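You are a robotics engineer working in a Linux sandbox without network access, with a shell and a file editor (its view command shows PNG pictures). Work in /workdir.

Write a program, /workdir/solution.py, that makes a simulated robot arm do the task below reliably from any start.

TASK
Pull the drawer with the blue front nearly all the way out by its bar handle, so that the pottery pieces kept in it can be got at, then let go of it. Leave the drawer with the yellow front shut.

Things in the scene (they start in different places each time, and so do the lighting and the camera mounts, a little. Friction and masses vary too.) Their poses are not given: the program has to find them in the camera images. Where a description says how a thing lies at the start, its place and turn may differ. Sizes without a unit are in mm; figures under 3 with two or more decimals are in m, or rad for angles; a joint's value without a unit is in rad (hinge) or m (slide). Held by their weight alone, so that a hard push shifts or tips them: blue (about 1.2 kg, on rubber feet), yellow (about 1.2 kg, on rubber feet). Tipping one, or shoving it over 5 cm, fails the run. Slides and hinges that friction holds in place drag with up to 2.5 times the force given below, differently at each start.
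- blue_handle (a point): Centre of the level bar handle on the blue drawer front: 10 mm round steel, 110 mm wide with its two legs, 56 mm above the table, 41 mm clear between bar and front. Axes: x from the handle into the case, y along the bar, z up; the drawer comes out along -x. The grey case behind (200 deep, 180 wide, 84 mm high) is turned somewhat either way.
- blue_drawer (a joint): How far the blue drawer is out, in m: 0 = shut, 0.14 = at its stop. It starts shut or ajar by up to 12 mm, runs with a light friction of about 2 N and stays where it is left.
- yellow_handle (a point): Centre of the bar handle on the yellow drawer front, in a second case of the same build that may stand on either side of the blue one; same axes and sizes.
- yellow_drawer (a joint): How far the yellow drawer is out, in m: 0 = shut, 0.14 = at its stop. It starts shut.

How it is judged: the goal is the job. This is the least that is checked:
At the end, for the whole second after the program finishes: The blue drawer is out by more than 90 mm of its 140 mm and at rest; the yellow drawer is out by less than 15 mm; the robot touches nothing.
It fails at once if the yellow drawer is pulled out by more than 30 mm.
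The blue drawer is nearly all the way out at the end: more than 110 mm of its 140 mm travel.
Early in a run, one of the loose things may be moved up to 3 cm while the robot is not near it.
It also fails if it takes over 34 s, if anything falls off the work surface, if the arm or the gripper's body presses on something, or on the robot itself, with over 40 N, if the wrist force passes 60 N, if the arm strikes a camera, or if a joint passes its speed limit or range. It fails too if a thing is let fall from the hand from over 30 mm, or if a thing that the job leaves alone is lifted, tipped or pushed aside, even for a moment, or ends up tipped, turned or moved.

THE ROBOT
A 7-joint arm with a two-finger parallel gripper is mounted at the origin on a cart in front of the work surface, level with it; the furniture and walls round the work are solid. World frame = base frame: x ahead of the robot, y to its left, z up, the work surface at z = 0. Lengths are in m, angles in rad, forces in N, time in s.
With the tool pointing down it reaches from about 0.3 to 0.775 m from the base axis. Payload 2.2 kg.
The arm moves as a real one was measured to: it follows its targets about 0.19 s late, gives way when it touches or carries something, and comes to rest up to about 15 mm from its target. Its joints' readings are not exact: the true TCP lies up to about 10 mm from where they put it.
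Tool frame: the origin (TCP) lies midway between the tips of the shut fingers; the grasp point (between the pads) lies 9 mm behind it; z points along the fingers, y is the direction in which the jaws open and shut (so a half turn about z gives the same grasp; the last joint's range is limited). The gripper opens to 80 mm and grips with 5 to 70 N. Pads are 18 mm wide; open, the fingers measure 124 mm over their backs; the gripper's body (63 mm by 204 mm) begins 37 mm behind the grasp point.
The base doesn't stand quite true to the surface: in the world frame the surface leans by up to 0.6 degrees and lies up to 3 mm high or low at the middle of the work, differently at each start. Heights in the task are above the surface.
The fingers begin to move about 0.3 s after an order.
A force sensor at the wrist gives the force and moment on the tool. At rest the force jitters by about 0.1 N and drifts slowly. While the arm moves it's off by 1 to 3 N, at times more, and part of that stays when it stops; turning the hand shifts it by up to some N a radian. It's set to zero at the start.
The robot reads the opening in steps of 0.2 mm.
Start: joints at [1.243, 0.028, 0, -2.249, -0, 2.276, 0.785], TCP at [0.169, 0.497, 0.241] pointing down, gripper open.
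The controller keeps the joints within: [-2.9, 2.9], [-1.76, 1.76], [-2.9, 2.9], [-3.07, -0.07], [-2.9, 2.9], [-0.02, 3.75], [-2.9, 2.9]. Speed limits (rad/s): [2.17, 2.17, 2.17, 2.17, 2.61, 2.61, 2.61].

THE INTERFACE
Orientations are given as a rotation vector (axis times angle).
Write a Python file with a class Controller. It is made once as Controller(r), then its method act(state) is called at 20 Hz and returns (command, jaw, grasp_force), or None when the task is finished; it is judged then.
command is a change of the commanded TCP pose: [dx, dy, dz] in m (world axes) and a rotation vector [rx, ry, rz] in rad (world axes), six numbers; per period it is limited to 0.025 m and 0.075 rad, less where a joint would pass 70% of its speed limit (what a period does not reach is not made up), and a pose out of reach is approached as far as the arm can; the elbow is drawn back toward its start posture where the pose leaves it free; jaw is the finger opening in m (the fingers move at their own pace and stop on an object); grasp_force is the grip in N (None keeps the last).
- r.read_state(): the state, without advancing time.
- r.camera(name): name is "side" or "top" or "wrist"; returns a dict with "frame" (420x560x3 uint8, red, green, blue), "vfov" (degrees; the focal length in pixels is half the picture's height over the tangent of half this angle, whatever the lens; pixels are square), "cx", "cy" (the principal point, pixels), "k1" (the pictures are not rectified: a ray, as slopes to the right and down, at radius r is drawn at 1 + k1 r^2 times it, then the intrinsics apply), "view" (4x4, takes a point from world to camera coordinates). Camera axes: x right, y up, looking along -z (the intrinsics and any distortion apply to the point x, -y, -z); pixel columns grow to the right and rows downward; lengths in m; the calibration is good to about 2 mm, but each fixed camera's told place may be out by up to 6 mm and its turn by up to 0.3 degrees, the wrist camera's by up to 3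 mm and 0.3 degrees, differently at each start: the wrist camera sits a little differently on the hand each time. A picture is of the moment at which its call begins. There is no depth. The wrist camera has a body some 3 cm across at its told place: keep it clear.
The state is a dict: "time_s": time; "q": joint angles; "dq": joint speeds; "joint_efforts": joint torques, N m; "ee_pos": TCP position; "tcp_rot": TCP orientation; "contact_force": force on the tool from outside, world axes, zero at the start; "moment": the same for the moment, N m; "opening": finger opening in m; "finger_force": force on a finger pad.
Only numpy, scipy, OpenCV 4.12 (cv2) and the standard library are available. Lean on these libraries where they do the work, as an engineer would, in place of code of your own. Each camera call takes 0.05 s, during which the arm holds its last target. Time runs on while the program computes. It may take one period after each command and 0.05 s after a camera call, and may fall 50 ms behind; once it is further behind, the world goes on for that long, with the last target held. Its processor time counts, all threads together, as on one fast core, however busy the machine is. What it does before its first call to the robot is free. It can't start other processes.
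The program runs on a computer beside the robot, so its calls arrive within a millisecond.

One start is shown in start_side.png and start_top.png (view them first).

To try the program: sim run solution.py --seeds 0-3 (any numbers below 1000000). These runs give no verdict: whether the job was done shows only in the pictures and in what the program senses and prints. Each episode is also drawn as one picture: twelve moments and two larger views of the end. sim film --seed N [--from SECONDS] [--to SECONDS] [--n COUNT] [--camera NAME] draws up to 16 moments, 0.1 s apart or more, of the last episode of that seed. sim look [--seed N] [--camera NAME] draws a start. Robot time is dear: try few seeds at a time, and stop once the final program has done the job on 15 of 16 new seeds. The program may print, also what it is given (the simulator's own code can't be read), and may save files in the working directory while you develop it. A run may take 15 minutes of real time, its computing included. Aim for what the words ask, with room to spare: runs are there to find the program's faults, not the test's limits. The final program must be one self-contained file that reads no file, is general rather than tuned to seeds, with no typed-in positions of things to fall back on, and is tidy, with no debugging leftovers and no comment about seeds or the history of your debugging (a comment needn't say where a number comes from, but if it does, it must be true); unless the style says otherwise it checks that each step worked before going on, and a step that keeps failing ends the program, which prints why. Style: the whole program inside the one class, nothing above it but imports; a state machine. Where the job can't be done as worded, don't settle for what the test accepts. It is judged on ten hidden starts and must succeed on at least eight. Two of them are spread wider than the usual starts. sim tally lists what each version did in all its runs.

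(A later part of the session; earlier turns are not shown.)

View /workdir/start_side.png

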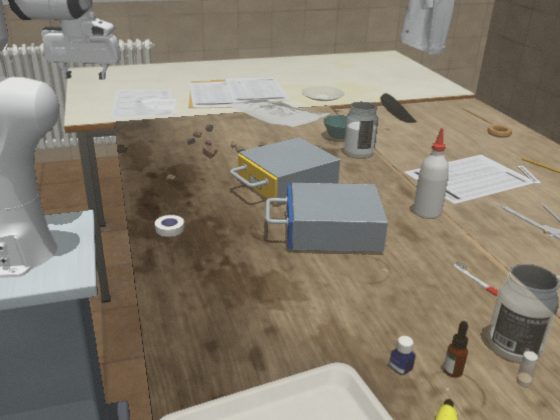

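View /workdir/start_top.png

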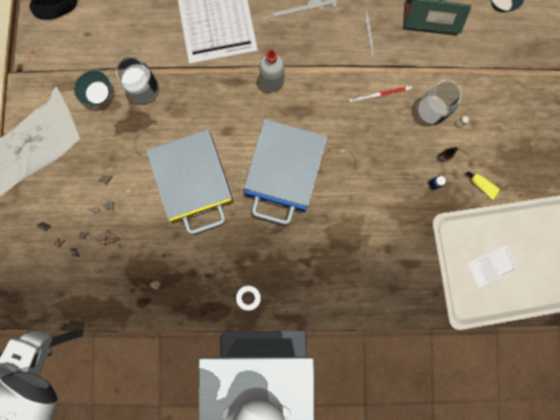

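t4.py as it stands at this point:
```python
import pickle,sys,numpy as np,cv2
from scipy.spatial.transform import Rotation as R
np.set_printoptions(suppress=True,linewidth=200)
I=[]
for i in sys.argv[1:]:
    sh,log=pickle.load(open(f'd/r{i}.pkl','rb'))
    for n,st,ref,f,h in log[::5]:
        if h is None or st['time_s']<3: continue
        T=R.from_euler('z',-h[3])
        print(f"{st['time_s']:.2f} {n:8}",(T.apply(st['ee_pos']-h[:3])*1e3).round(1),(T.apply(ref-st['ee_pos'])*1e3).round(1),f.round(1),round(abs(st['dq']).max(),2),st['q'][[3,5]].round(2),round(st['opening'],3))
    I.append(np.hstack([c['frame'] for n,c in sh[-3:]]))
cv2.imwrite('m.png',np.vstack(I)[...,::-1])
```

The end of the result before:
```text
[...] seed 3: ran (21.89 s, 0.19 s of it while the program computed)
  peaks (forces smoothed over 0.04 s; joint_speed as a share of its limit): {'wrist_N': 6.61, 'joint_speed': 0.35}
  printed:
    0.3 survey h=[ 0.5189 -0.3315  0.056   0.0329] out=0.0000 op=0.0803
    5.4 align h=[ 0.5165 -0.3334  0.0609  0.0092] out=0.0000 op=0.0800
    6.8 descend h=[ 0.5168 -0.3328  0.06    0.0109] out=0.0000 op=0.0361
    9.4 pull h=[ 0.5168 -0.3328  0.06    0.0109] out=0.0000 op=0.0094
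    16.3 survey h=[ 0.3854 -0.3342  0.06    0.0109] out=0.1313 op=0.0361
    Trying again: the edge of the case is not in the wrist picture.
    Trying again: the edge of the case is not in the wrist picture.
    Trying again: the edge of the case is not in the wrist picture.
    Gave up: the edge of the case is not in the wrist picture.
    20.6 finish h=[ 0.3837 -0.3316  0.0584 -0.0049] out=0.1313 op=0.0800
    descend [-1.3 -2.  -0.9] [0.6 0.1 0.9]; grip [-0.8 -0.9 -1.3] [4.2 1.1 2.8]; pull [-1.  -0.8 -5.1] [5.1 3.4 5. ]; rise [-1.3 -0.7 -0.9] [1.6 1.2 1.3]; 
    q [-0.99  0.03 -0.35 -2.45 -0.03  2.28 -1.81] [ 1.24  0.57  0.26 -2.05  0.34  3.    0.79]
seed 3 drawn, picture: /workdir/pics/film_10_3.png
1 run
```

```bash
cd /workdir; sed -i 's/log\[::5\]/log[::3]/; s/or st\[.time_s.\]<3/or n not in ("grip","pull","release")/' t4.py; python3 t4.py 6 7 8 9
```

View /workdir/m.png

```text
7.96 grip     [-0.1 -0.2 -8.4] [-0.9  0.2  0.4] [0. 0. 0.] 0.02 [-2.52  3.01] 0.036
8.11 grip     [ 0.1 -0.1 -8.3] [-1.1  0.1  0.3] [ 0.   0.  -0.3] 0.02 [-2.52  3.01] 0.036
8.26 grip     [ 0.1  0.  -8.3] [-1.1 -0.   0.3] [ 0.  -0.2 -0.3] 0.01 [-2.52  3.01] 0.036
8.41 grip     [ 0.1  0.  -8.3] [-1.1 -0.   0.3] [-0.2  0.  -0.3] 0.01 [-2.52  3.01] 0.025
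8.56 grip     [ 0.8 -0.  -8. ] [-1.7  0.  -0. ] [ 2.6  0.2 -1.5] 0.04 [-2.52  3.01] 0.01
8.71 grip     [ 1.  -0.1 -8. ] [-1.9  0.1 -0.1] [-1.1  0.3  0.6] 0.03 [-2.52  3.01] 0.009
8.86 grip     [ 1.  -0.1 -8. ] [-1.9  0.1 -0. ] [-1.6  0.5  1.2] 0.04 [-2.52  3.01] 0.009
9.01 pull     [-1.  -0.1 -8. ] [-3.1  0.1  0. ] [-1.6  0.7  1.7] 0.04 [-2.52  3.01] 0.009
9.16 pull     [-1.  -0.1 -8. ] [-6.6  0.1  0.2] [-0.8  0.7  2. ] 0.03 [-2.52  3.01] 0.009
9.31 pull     [-1.  -0.1 -8.1] [-12.    0.1   0.5] [0.6 0.7 2.3] 0.03 [-2.52  3.01] 0.009
9.46 pull     [-1.  -0.1 -8.2] [-18.9   0.1   0.9] [2.3 0.6 2.8] 0.08 [-2.52  3.02] 0.009
9.61 pull     [-1.  -0.1 -8.2] [-23.9   0.2   1.7] [2.1 1.9 3.7] 0.14 [-2.54  3.03] 0.009
9.76 pull     [-1.  -0.1 -8.3] [-24.7   0.2   2.2] [3.3 0.9 2. ] 0.22 [-2.56  3.04] 0.009
9.91 pull     [-1.  -0.2 -8.5] [-23.1   0.3   2.6] [3.7 0.6 2.1] 0.26 [-2.6   3.05] 0.009
10.06 pull     [-1.  -0.2 -8.6] [-20.9   0.4   2.9] [2.7 0.6 0.6] 0.26 [-2.64  3.07] 0.009
10.21 pull     [-1.  -0.3 -8.7] [-18.9   0.5   3. ] [ 2.2  0.1 -0.2] 0.26 [-2.68  3.08] 0.009
10.36 pull     [-1.  -0.3 -8.9] [-17.3   0.5   3.2] [ 2.  -0.9 -1.3] 0.24 [-2.71  3.1 ] 0.009
10.51 pull     [-1.  -0.4 -9. ] [-16.    0.6   3.3] [ 2.5 -1.5 -1. ] 0.23 [-2.75  3.11] 0.009
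10.66 pull     [-1.  -0.5 -9.1] [-14.5   0.6   3.4] [ 2.  -0.4 -1.4] 0.21 [-2.78  3.13] 0.009
10.81 pull     [-1.  -0.  -9.1] [-12.8   0.2   3. ] [ 1.4 -0.8 -3. ] 0.22 [-2.81  3.14] 0.009
10.96 pull     [-1.   0.8 -9.2] [-10.7  -0.7   2.2] [ 3.  -0.1 -5.2] 0.23 [-2.84  3.16] 0.009
11.11 pull     [-1.   1.5 -9.3] [-8.3 -1.3  1. ] [ 2.3  0.1 -6.1] 0.23 [-2.87  3.17] 0.009
11.26 pull     [-1.   1.5 -9.4] [-5.7 -1.3  0. ] [ 2.1 -0.7 -3.8] 0.18 [-2.89  3.19] 0.009
11.41 pull     [-1.   1.5 -9.4] [-2.8 -1.3 -1. ] [ 2.4 -0.4 -5. ] 0.09 [-2.9  3.2] 0.009
11.56 pull     [-1.   1.5 -9.5] [ 0.1 -1.3 -2. ] [ 2.2 -0.1 -4.2] 0.05 [-2.91  3.21] 0.009
11.71 pull     [-1.   1.4 -9.5] [ 0.9 -1.2 -2.7] [ 2.4  0.3 -3.8] 0.02 [-2.92  3.21] 0.009
11.86 pull     [-1.   1.3 -9.5] [ 1.  -1.2 -3.7] [ 2.5  0.3 -4.4] 0.01 [-2.92  3.21] 0.009
12.01 pull     [-1.   1.3 -9.4] [ 1.1 -1.1 -4.9] [ 2.6  0.2 -4.8] 0.01 [-2.92  3.22] 0.009
12.16 pull     [-1.   0.9 -9.4] [ 1.4 -0.8 -6.1] [ 2.6  0.5 -4.7] 0.03 [-2.92  3.22] 0.009
12.31 pull     [-1.   0.6 -9.6] [ 1.5 -0.5 -6.4] [ 1.5  0.7 -1.9] 0.05 [-2.92  3.22] 0.009
12.46 pull     [-1.   0.6 -9.7] [ 1.5 -0.4 -6.3] [ 0.5  0.5 -0.1] 0.04 [-2.92  3.23] 0.009
12.61 pull     [ -1.    0.6 -10.2] [ 1.6 -0.4 -5.8] [ 0.9  0.9 -0.3] 0.03 [-2.92  3.23] 0.009
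12.76 pull     [ -1.    0.6 -11.2] [ 1.9 -0.5 -4.8] [1.3 1.3 0.1] 0.04 [-2.92  3.23] 0.009
12.91 pull     [ -1.    0.7 -12.4] [ 2.2 -0.5 -3.6] [1.  1.6 0.5] 0.03 [-2.92  3.24] 0.009
13.06 pull     [ -1.    0.6 -13.7] [ 2.5 -0.4 -2.3] [0.3 1.  0.7] 0.03 [-2.92  3.24] 0.009
13.21 pull     [ -1.    0.6 -14.8] [ 2.8 -0.4 -1.2] [-0.   1.1  0.7] 0.02 [-2.92  3.24] 0.009
13.36 release  [ -1.1   0.6 -15.6] [ 1.1 -0.1  0.2] [-0.4  1.1  0.9] 0.01 [-2.92  3.24] 0.009
13.51 release  [ -1.2   0.6 -15.9] [ 0.2 -0.   0.8] [-0.2  1.2  1. ] 0.0 [-2.92  3.24] 0.009
13.66 release  [ -1.3   0.2 -15.9] [0.3 0.4 0.9] [-0.  -0.4 -0.3] 0.02 [-2.92  3.24] 0.016
13.81 release  [ -1.5  -0.9 -16. ] [0.5 1.5 0.9] [ 0.1 -0.2  0. ] 0.01 [-2.92  3.24] 0.03
7.26 grip     [-0.4 -0.2 -7.1] [-0.6  0.2 -0.9] [ 0.1  0.  -0.3] 0.02 [-2.11  2.88] 0.036
7.41 grip     [-0.3 -0.1 -7.1] [-0.7  0.1 -0.9] [ 0.1 -0.2 -0.2] 0.02 [-2.11  2.88] 0.036
7.56 grip     [-0.4 -0.1 -7.5] [-0.6  0.1 -0.5] [ 0.4 -0.2 -0.3] 0.02 [-2.11  2.88] 0.034
7.71 grip     [-0.6 -0.  -7.8] [-0.4  0.  -0.2] [ 0.3 -0.  -0.3] 0.02 [-2.11  2.88] 0.02
7.86 grip     [ 0.3 -0.  -7.5] [-1.1  0.  -0.4] [-1.6 -0.3  2.5] 0.02 [-2.11  2.88] 0.009
8.01 grip     [ 0.3 -0.  -7.5] [-1.2  0.  -0.1] [-1.9 -0.3  2.2] 0.02 [-2.11  2.88] 0.009
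8.16 pull     [ 0.3 -0.  -7.5] [-1.5  0.   0.2] [-2.1 -0.3  2.3] 0.01 [-2.11  2.88] 0.009
8.31 pull     [-1.  -0.  -7.6] [-3.5  0.   0.6] [-2.3 -0.3  2.7] 0.01 [-2.11  2.88] 0.009
8.46 pull     [-1.  -0.  -7.6] [-7.7  0.   1.1] [-2.3 -0.1  2.9] 0.01 [-2.11  2.88] 0.009
8.61 pull     [-1.  -0.  -7.7] [-13.7   0.    1.7] [-0.1 -0.2  3. ] 0.01 [-2.11  2.88] 0.009
8.76 pull     [-1.  -0.  -7.7] [-21.3   0.    2. ] [4.1 0.1 1.7] 0.08 [-2.11  2.88] 0.009
8.91 pull     [-1.  -0.  -7.8] [-27.4   0.    2.2] [ 3.9 -0.4  2.3] 0.16 [-2.13  2.9 ] 0.009
9.06 pull     [-1.  -0.1 -7.9] [-28.6   0.1   2.6] [ 2.9 -0.5  2.1] 0.27 [-2.16  2.91] 0.009
9.21 pull     [-1.  -0.2 -8. ] [-26.6   0.2   2.7] [ 2.9 -1.1  0.2] 0.31 [-2.21  2.93] 0.009
9.36 pull     [-1.  -0.3 -8.1] [-23.4   0.3   2.9] [4.3 0.5 0.7] 0.32 [-2.25  2.95] 0.009
9.51 pull     [-1.  -0.4 -8.2] [-20.4   0.4   3.1] [ 3.1 -0.1 -0.3] 0.31 [-2.3   2.97] 0.009
9.66 pull     [-1.  -0.4 -8.4] [-17.9   0.4   3.2] [ 4.4 -1.6 -0.1] 0.29 [-2.35  2.98] 0.009
9.81 pull     [-1.  -0.5 -8.5] [-15.9   0.5   3.3] [ 3.5 -0.9 -1.5] 0.26 [-2.39  3.  ] 0.009
9.96 pull     [-1.  -0.6 -8.5] [-14.1   0.5   3. ] [ 2.7 -0.8 -3. ] 0.24 [-2.42  3.02] 0.009
10.11 pull     [-1.  -0.6 -8.6] [-12.3   0.6   2.6] [ 4.  -1.5 -2.9] 0.22 [-2.46  3.04] 0.009
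10.26 pull     [-1.  -0.6 -8.7] [-10.2   0.6   1.9] [ 2.5 -1.  -3.9] 0.19 [-2.49  3.05] 0.009
10.41 pull     [-1.  -0.4 -8.8] [-7.8  0.3  1.3] [ 2.7 -0.5 -3.1] 0.16 [-2.52  3.07] 0.009
10.56 pull     [-1.   0.  -8.8] [-4.9 -0.1  0.6] [ 3.6 -1.2 -3.5] 0.12 [-2.54  3.08] 0.009
10.71 pull     [-1.   0.1 -8.8] [-1.4 -0.3 -0.1] [ 3.4 -1.6 -3.1] 0.08 [-2.55  3.09] 0.009
10.86 pull     [-1.   0.1 -8.9] [ 1.2 -0.3 -0.7] [ 2.8 -1.2 -3.6] 0.03 [-2.56  3.09] 0.009
11.01 pull     [-1.   0.1 -8.9] [ 1.7 -0.3 -1.5] [ 3.2 -0.9 -3.8] 0.01 [-2.56  3.1 ] 0.009
11.16 release  [-1.   0.1 -8.8] [ 1.1 -0.2 -1.4] [ 3.  -0.8 -4.3] 0.01 [-2.56  3.1 ] 0.009
11.31 release  [-1.1  0.1 -8.9] [ 0.1 -0.   0. ] [ 3.  -1.  -4.1] 0.0 [-2.56  3.1 ] 0.009
11.46 release  [-1.3  0.2 -8.8] [ 0.3 -0.  -0. ] [ 0.5 -0.7 -0.7] 0.03 [-2.56  3.1 ] 0.012
11.61 release  [-2.9  0.9 -7.7] [ 1.9 -0.8 -1.2] [-0.3 -0.4 -0.1] 0.05 [-2.57  3.1 ] 0.025
8.93 grip     [-0.8 -0.7 -6.9] [-0.2  0.7 -1.1] [-0.3  0.3 -0.1] 0.02 [-1.88  2.69] 0.036
9.07 grip     [-0.8 -0.6 -7.3] [-0.2  0.6 -0.7] [-0.1  0.1 -0.1] 0.02 [-1.87  2.69] 0.036
9.22 grip     [-0.9 -0.5 -7.8] [-0.1  0.5 -0.2] [0.3 0.1 0.1] 0.02 [-1.87  2.69] 0.03
9.38 grip     [ 0.7 -0.4 -7.2] [-1.6  0.4 -0.8] [ 2.7 -1.6 -1.6] 0.06 [-1.87  2.69] 0.015
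9.53 grip     [ 2.6 -0.4 -6.7] [-3.3  0.4 -1.3] [0.3 1.2 1.5] 0.01 [-1.87  2.69] 0.009
9.68 grip     [ 2.6 -0.4 -6.7] [-3.3  0.4 -1.3] [0.8 1.2 1.1] 0.03 [-1.87  2.69] 0.009
9.82 pull     [-1.  -0.4 -6.7] [-4.5  0.4 -1.2] [0.9 1.3 1.4] 0.03 [-1.87  2.69] 0.009
9.97 pull     [-1.  -0.5 -6.7] [-8.   0.5 -1.2] [1.4 1.6 1.3] 0.01 [-1.87  2.69] 0.009
10.12 pull     [-1.  -0.5 -6.8] [-13.3   0.5  -1.2] [3.6 1.1 1.1] 0.03 [-1.87  2.69] 0.009
10.28 pull     [-1.  -0.5 -7. ] [-19.8   0.9  -0. ] [3.8 2.6 5.4] 0.05 [-1.87  2.69] 0.009
10.43 pull     [-1.  -0.6 -7. ] [-24.9   1.4   1.4] [4.2 3.1 5.3] 0.12 [-1.88  2.69] 0.009
10.57 pull     [-1.  -0.7 -7. ] [-25.8   2.    2.4] [4.4 3.4 3.6] 0.21 [-1.9  2.7] 0.009
10.72 pull     [-1.  -0.8 -7. ] [-24.    2.5   3.2] [3.8 2.9 3.6] 0.25 [-1.94  2.71] 0.009
10.88 pull     [-1. -1. -7.] [-21.2   3.5   4. ] [3.6 2.6 3.8] 0.25 [-1.98  2.73] 0.009
11.03 pull     [-1.  -1.1 -6.9] [-18.6   3.6   4.5] [2.7 1.2 2.5] 0.24 [-2.01  2.74] 0.009
11.18 pull     [-1.  -1.2 -6.9] [-16.4   3.8   4.7] [3.4 0.7 1.7] 0.22 [-2.05  2.75] 0.009
11.32 pull     [-1.  -1.3 -6.8] [-14.8   3.9   4.7] [3.9 1.5 0.2] 0.19 [-2.08  2.77] 0.009
11.47 pull     [-1.  -1.4 -6.8] [-13.5   4.    4.6] [ 4.3 -1.2 -1.6] 0.17 [-2.11  2.78] 0.009
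11.62 pull     [-1.  -1.5 -6.7] [-12.1   3.9   4.5] [ 3.4 -1.9 -1.7] 0.15 [-2.13  2.79] 0.009
11.78 pull     [-1.  -0.7 -6.7] [-10.4   3.    4.2] [ 3.7 -1.2 -2.4] 0.15 [-2.15  2.79] 0.009
11.93 pull     [-1.   1.  -6.7] [-8.6  1.4  4. ] [ 4.  -1.3 -2.3] 0.13 [-2.17  2.8 ] 0.009
12.07 pull     [-1.   2.6 -6.6] [-6.3 -0.5  3.2] [ 4.3 -0.8 -4.4] 0.11 [-2.19  2.8 ] 0.009
12.22 pull     [-1.   3.7 -6.6] [-3.2 -1.6  2.4] [ 3.3 -0.3 -3.2] 0.08 [-2.21  2.81] 0.009
12.38 pull     [-1.   4.2 -6.6] [-0.1 -2.   1.4] [ 3.1 -1.3 -4.3] 0.04 [-2.21  2.81] 0.009
12.53 pull     [-1.   4.2 -6.6] [ 1.  -2.1  0.6] [ 3.2 -0.8 -3.7] 0.01 [-2.22  2.81] 0.009
12.68 release  [-1.   4.2 -6.6] [ 0.8 -1.7 -0.2] [ 2.9 -0.4 -3.4] 0.0 [-2.22  2.81] 0.009
12.82 release  [-1.   4.2 -6.6] [ 0. -0.  0.] [ 2.8 -0.4 -3.4] 0.0 [-2.22  2.81] 0.009
12.97 release  [-1.   4.2 -6.6] [ 0. -0. -0.] [ 3.2 -0.9 -3.8] 0.0 [-2.22  2.81] 0.009
13.12 release  [-2.7  3.7 -4.8] [ 1.7  0.5 -1.8] [0.4 0.7 0.3] 0.07 [-2.22  2.81] 0.02
8.59 grip     [-0.6 -0.6 -7.1] [-0.4  0.6 -0.9] [0.1 0.2 0.1] 0.03 [-2.09  2.82] 0.036
8.74 grip     [-0.6 -0.6 -7.1] [-0.4  0.6 -0.9] [-0.1  0.4 -0. ] 0.03 [-2.09  2.82] 0.036
8.89 grip     [-0.7 -0.5 -7.4] [-0.3  0.5 -0.6] [ 0.   0.3 -0. ] 0.02 [-2.09  2.82] 0.034
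9.04 grip     [-0.8 -0.5 -7.8] [-0.2  0.5 -0.2] [0.1 0.6 0.1] 0.02 [-2.09  2.82] 0.02
9.19 grip     [ 1.3 -0.3 -7.2] [-1.8  0.3 -0.7] [-0.2  1.1  2.8] 0.01 [-2.08  2.82] 0.009
9.34 grip     [ 1.3 -0.4 -7.1] [-1.9  0.4 -0.6] [-0.8  1.1  1.5] 0.02 [-2.08  2.82] 0.009
9.49 pull     [-1.  -0.4 -7.1] [-2.4  0.4 -0.6] [-0.8  1.3  1.5] 0.03 [-2.08  2.82] 0.009
9.64 pull     [-1.  -0.4 -7.1] [-5.2  0.4 -0.5] [-0.9  1.8  1.7] 0.03 [-2.08  2.82] 0.009
9.79 pull     [-1.  -0.4 -7.2] [-10.    0.5  -0.4] [1.2 1.3 1. ] 0.03 [-2.08  2.82] 0.009
9.94 pull     [-1.  -0.4 -7.2] [-16.5   0.5  -0.4] [3.6 1.  1.1] 0.05 [-2.09  2.82] 0.009
10.09 pull     [-1.  -0.5 -7.5] [-23.9   0.9   0.7] [4.2 2.7 4.5] 0.07 [-2.09  2.83] 0.009
10.24 pull     [-1.  -0.5 -7.6] [-28.2   1.2   1.9] [5.1 1.3 4.3] 0.17 [-2.11  2.84] 0.009
10.39 pull     [-1.  -0.7 -7.7] [-27.6   1.7   2.9] [4.6 3.4 3.1] 0.24 [-2.14  2.85] 0.009
10.54 pull     [-1.  -0.9 -8. ] [-24.6   2.    3.8] [4.4 2.3 3.6] 0.26 [-2.18  2.86] 0.009
10.69 pull     [-1.  -1.  -8.2] [-21.1   2.2   4.2] [4.  1.5 1.8] 0.26 [-2.21  2.88] 0.009
10.84 pull     [-1.  -1.2 -8.4] [-18.2   2.5   4.4] [4.  1.7 0.1] 0.24 [-2.25  2.89] 0.009
10.99 pull     [-1.  -1.3 -8.6] [-16.1   2.6   4.6] [ 4.8  0.  -0.1] 0.21 [-2.29  2.9 ] 0.009
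11.14 pull     [-1.  -1.5 -8.8] [-14.4   2.8   4.6] [ 4.2 -0.3 -2.1] 0.19 [-2.32  2.91] 0.009
11.29 pull     [-1. -1. -9.] [-12.9   2.3   4.6] [ 3.1 -0.2 -2.7] 0.19 [-2.34  2.92] 0.009
11.44 pull     [-1.   0.3 -9.1] [-11.    0.9   4.4] [ 2.8  0.4 -2.8] 0.18 [-2.37  2.93] 0.009
11.59 pull     [-1.   1.5 -9.2] [-8.4 -0.3  3.8] [ 2.9 -0.  -3.6] 0.16 [-2.4   2.94] 0.009
11.74 pull     [-1.   2.4 -9.3] [-5.5 -1.1  2.9] [ 3.   0.6 -4.9] 0.14 [-2.42  2.95] 0.009
11.89 pull     [-1.   2.8 -9.4] [-2.4 -1.5  1.8] [ 3.5  0.1 -4.5] 0.1 [-2.43  2.96] 0.009
12.04 pull     [-1.   3.  -9.5] [ 0.6 -1.7  0.7] [ 2.5 -0.  -4.9] 0.06 [-2.44  2.96] 0.009
12.19 pull     [-1.   3.  -9.5] [ 1.7 -1.7 -0.5] [ 2.7 -0.1 -4.7] 0.02 [-2.44  2.97] 0.009
12.34 pull     [-1.   3.  -9.4] [ 1.6 -1.7 -1.7] [ 2.4 -0.2 -4.9] 0.01 [-2.45  2.97] 0.009
12.49 pull     [-1.   3.  -9.4] [ 1.6 -1.7 -2.9] [ 2.4  0.  -4.9] 0.01 [-2.45  2.97] 0.009
12.64 pull     [-1.   3.  -9.4] [ 1.6 -1.7 -4.2] [ 2.5  0.  -4.9] 0.01 [-2.45  2.97] 0.009
12.79 pull     [-1.   3.  -9.4] [ 1.6 -1.7 -5.4] [ 2.4  0.1 -4.8] 0.01 [-2.45  2.98] 0.009
12.94 pull     [-1.   3.  -9.4] [ 1.6 -1.7 -6.6] [ 2.6  0.3 -4.8] 0.01 [-2.45  2.98] 0.009
13.09 pull     [-1.   2.9 -9.5] [ 1.6 -1.7 -7.1] [ 1.5  1.  -2.7] 0.01 [-2.45  2.98] 0.009
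13.24 pull     [-1.   2.9 -9.6] [ 1.6 -1.6 -7. ] [ 0.7  1.6 -0.9] 0.01 [-2.45  2.98] 0.009
13.39 pull     [-1.   2.8 -9.7] [ 1.7 -1.4 -6.9] [0.5 1.7 0.2] 0.02 [-2.45  2.98] 0.009
13.54 pull     [-1.   2.3 -9.8] [ 1.7 -0.8 -6.9] [-0.   1.7  1.3] 0.02 [-2.45  2.98] 0.009
13.69 pull     [ -1.    2.1 -10.3] [ 1.8 -0.6 -6.3] [-0.1  1.6  2.1] 0.02 [-2.45  2.99] 0.009
13.84 pull     [ -1.    2.2 -11.6] [ 2.2 -0.6 -4.6] [-0.1  1.1  2.3] 0.03 [-2.45  2.99] 0.009
13.99 pull     [ -1.    2.2 -12.9] [ 2.6 -0.7 -2.9] [-0.4  1.1  2.6] 0.02 [-2.45  2.99] 0.009
14.14 release  [ -1.1   2.2 -13.8] [ 1.8 -0.4 -1.1] [-1.2  1.5  2.8] 0.02 [-2.45  2.99] 0.009
14.29 release  [ -1.2   2.2 -14.3] [0.2 0.  0.8] [-0.2  1.6  2.5] 0.01 [-2.45  2.99] 0.009
14.44 release  [ -1.2   2.  -14.2] [0.2 0.2 0.7] [1.3 1.  2.1] 0.05 [-2.45  2.99] 0.012
14.59 release  [ -1.6   1.2 -14.9] [0.6 1.  1.4] [-0.3 -0.   0.3] 0.02 [-2.45  3.  ] 0.025
```

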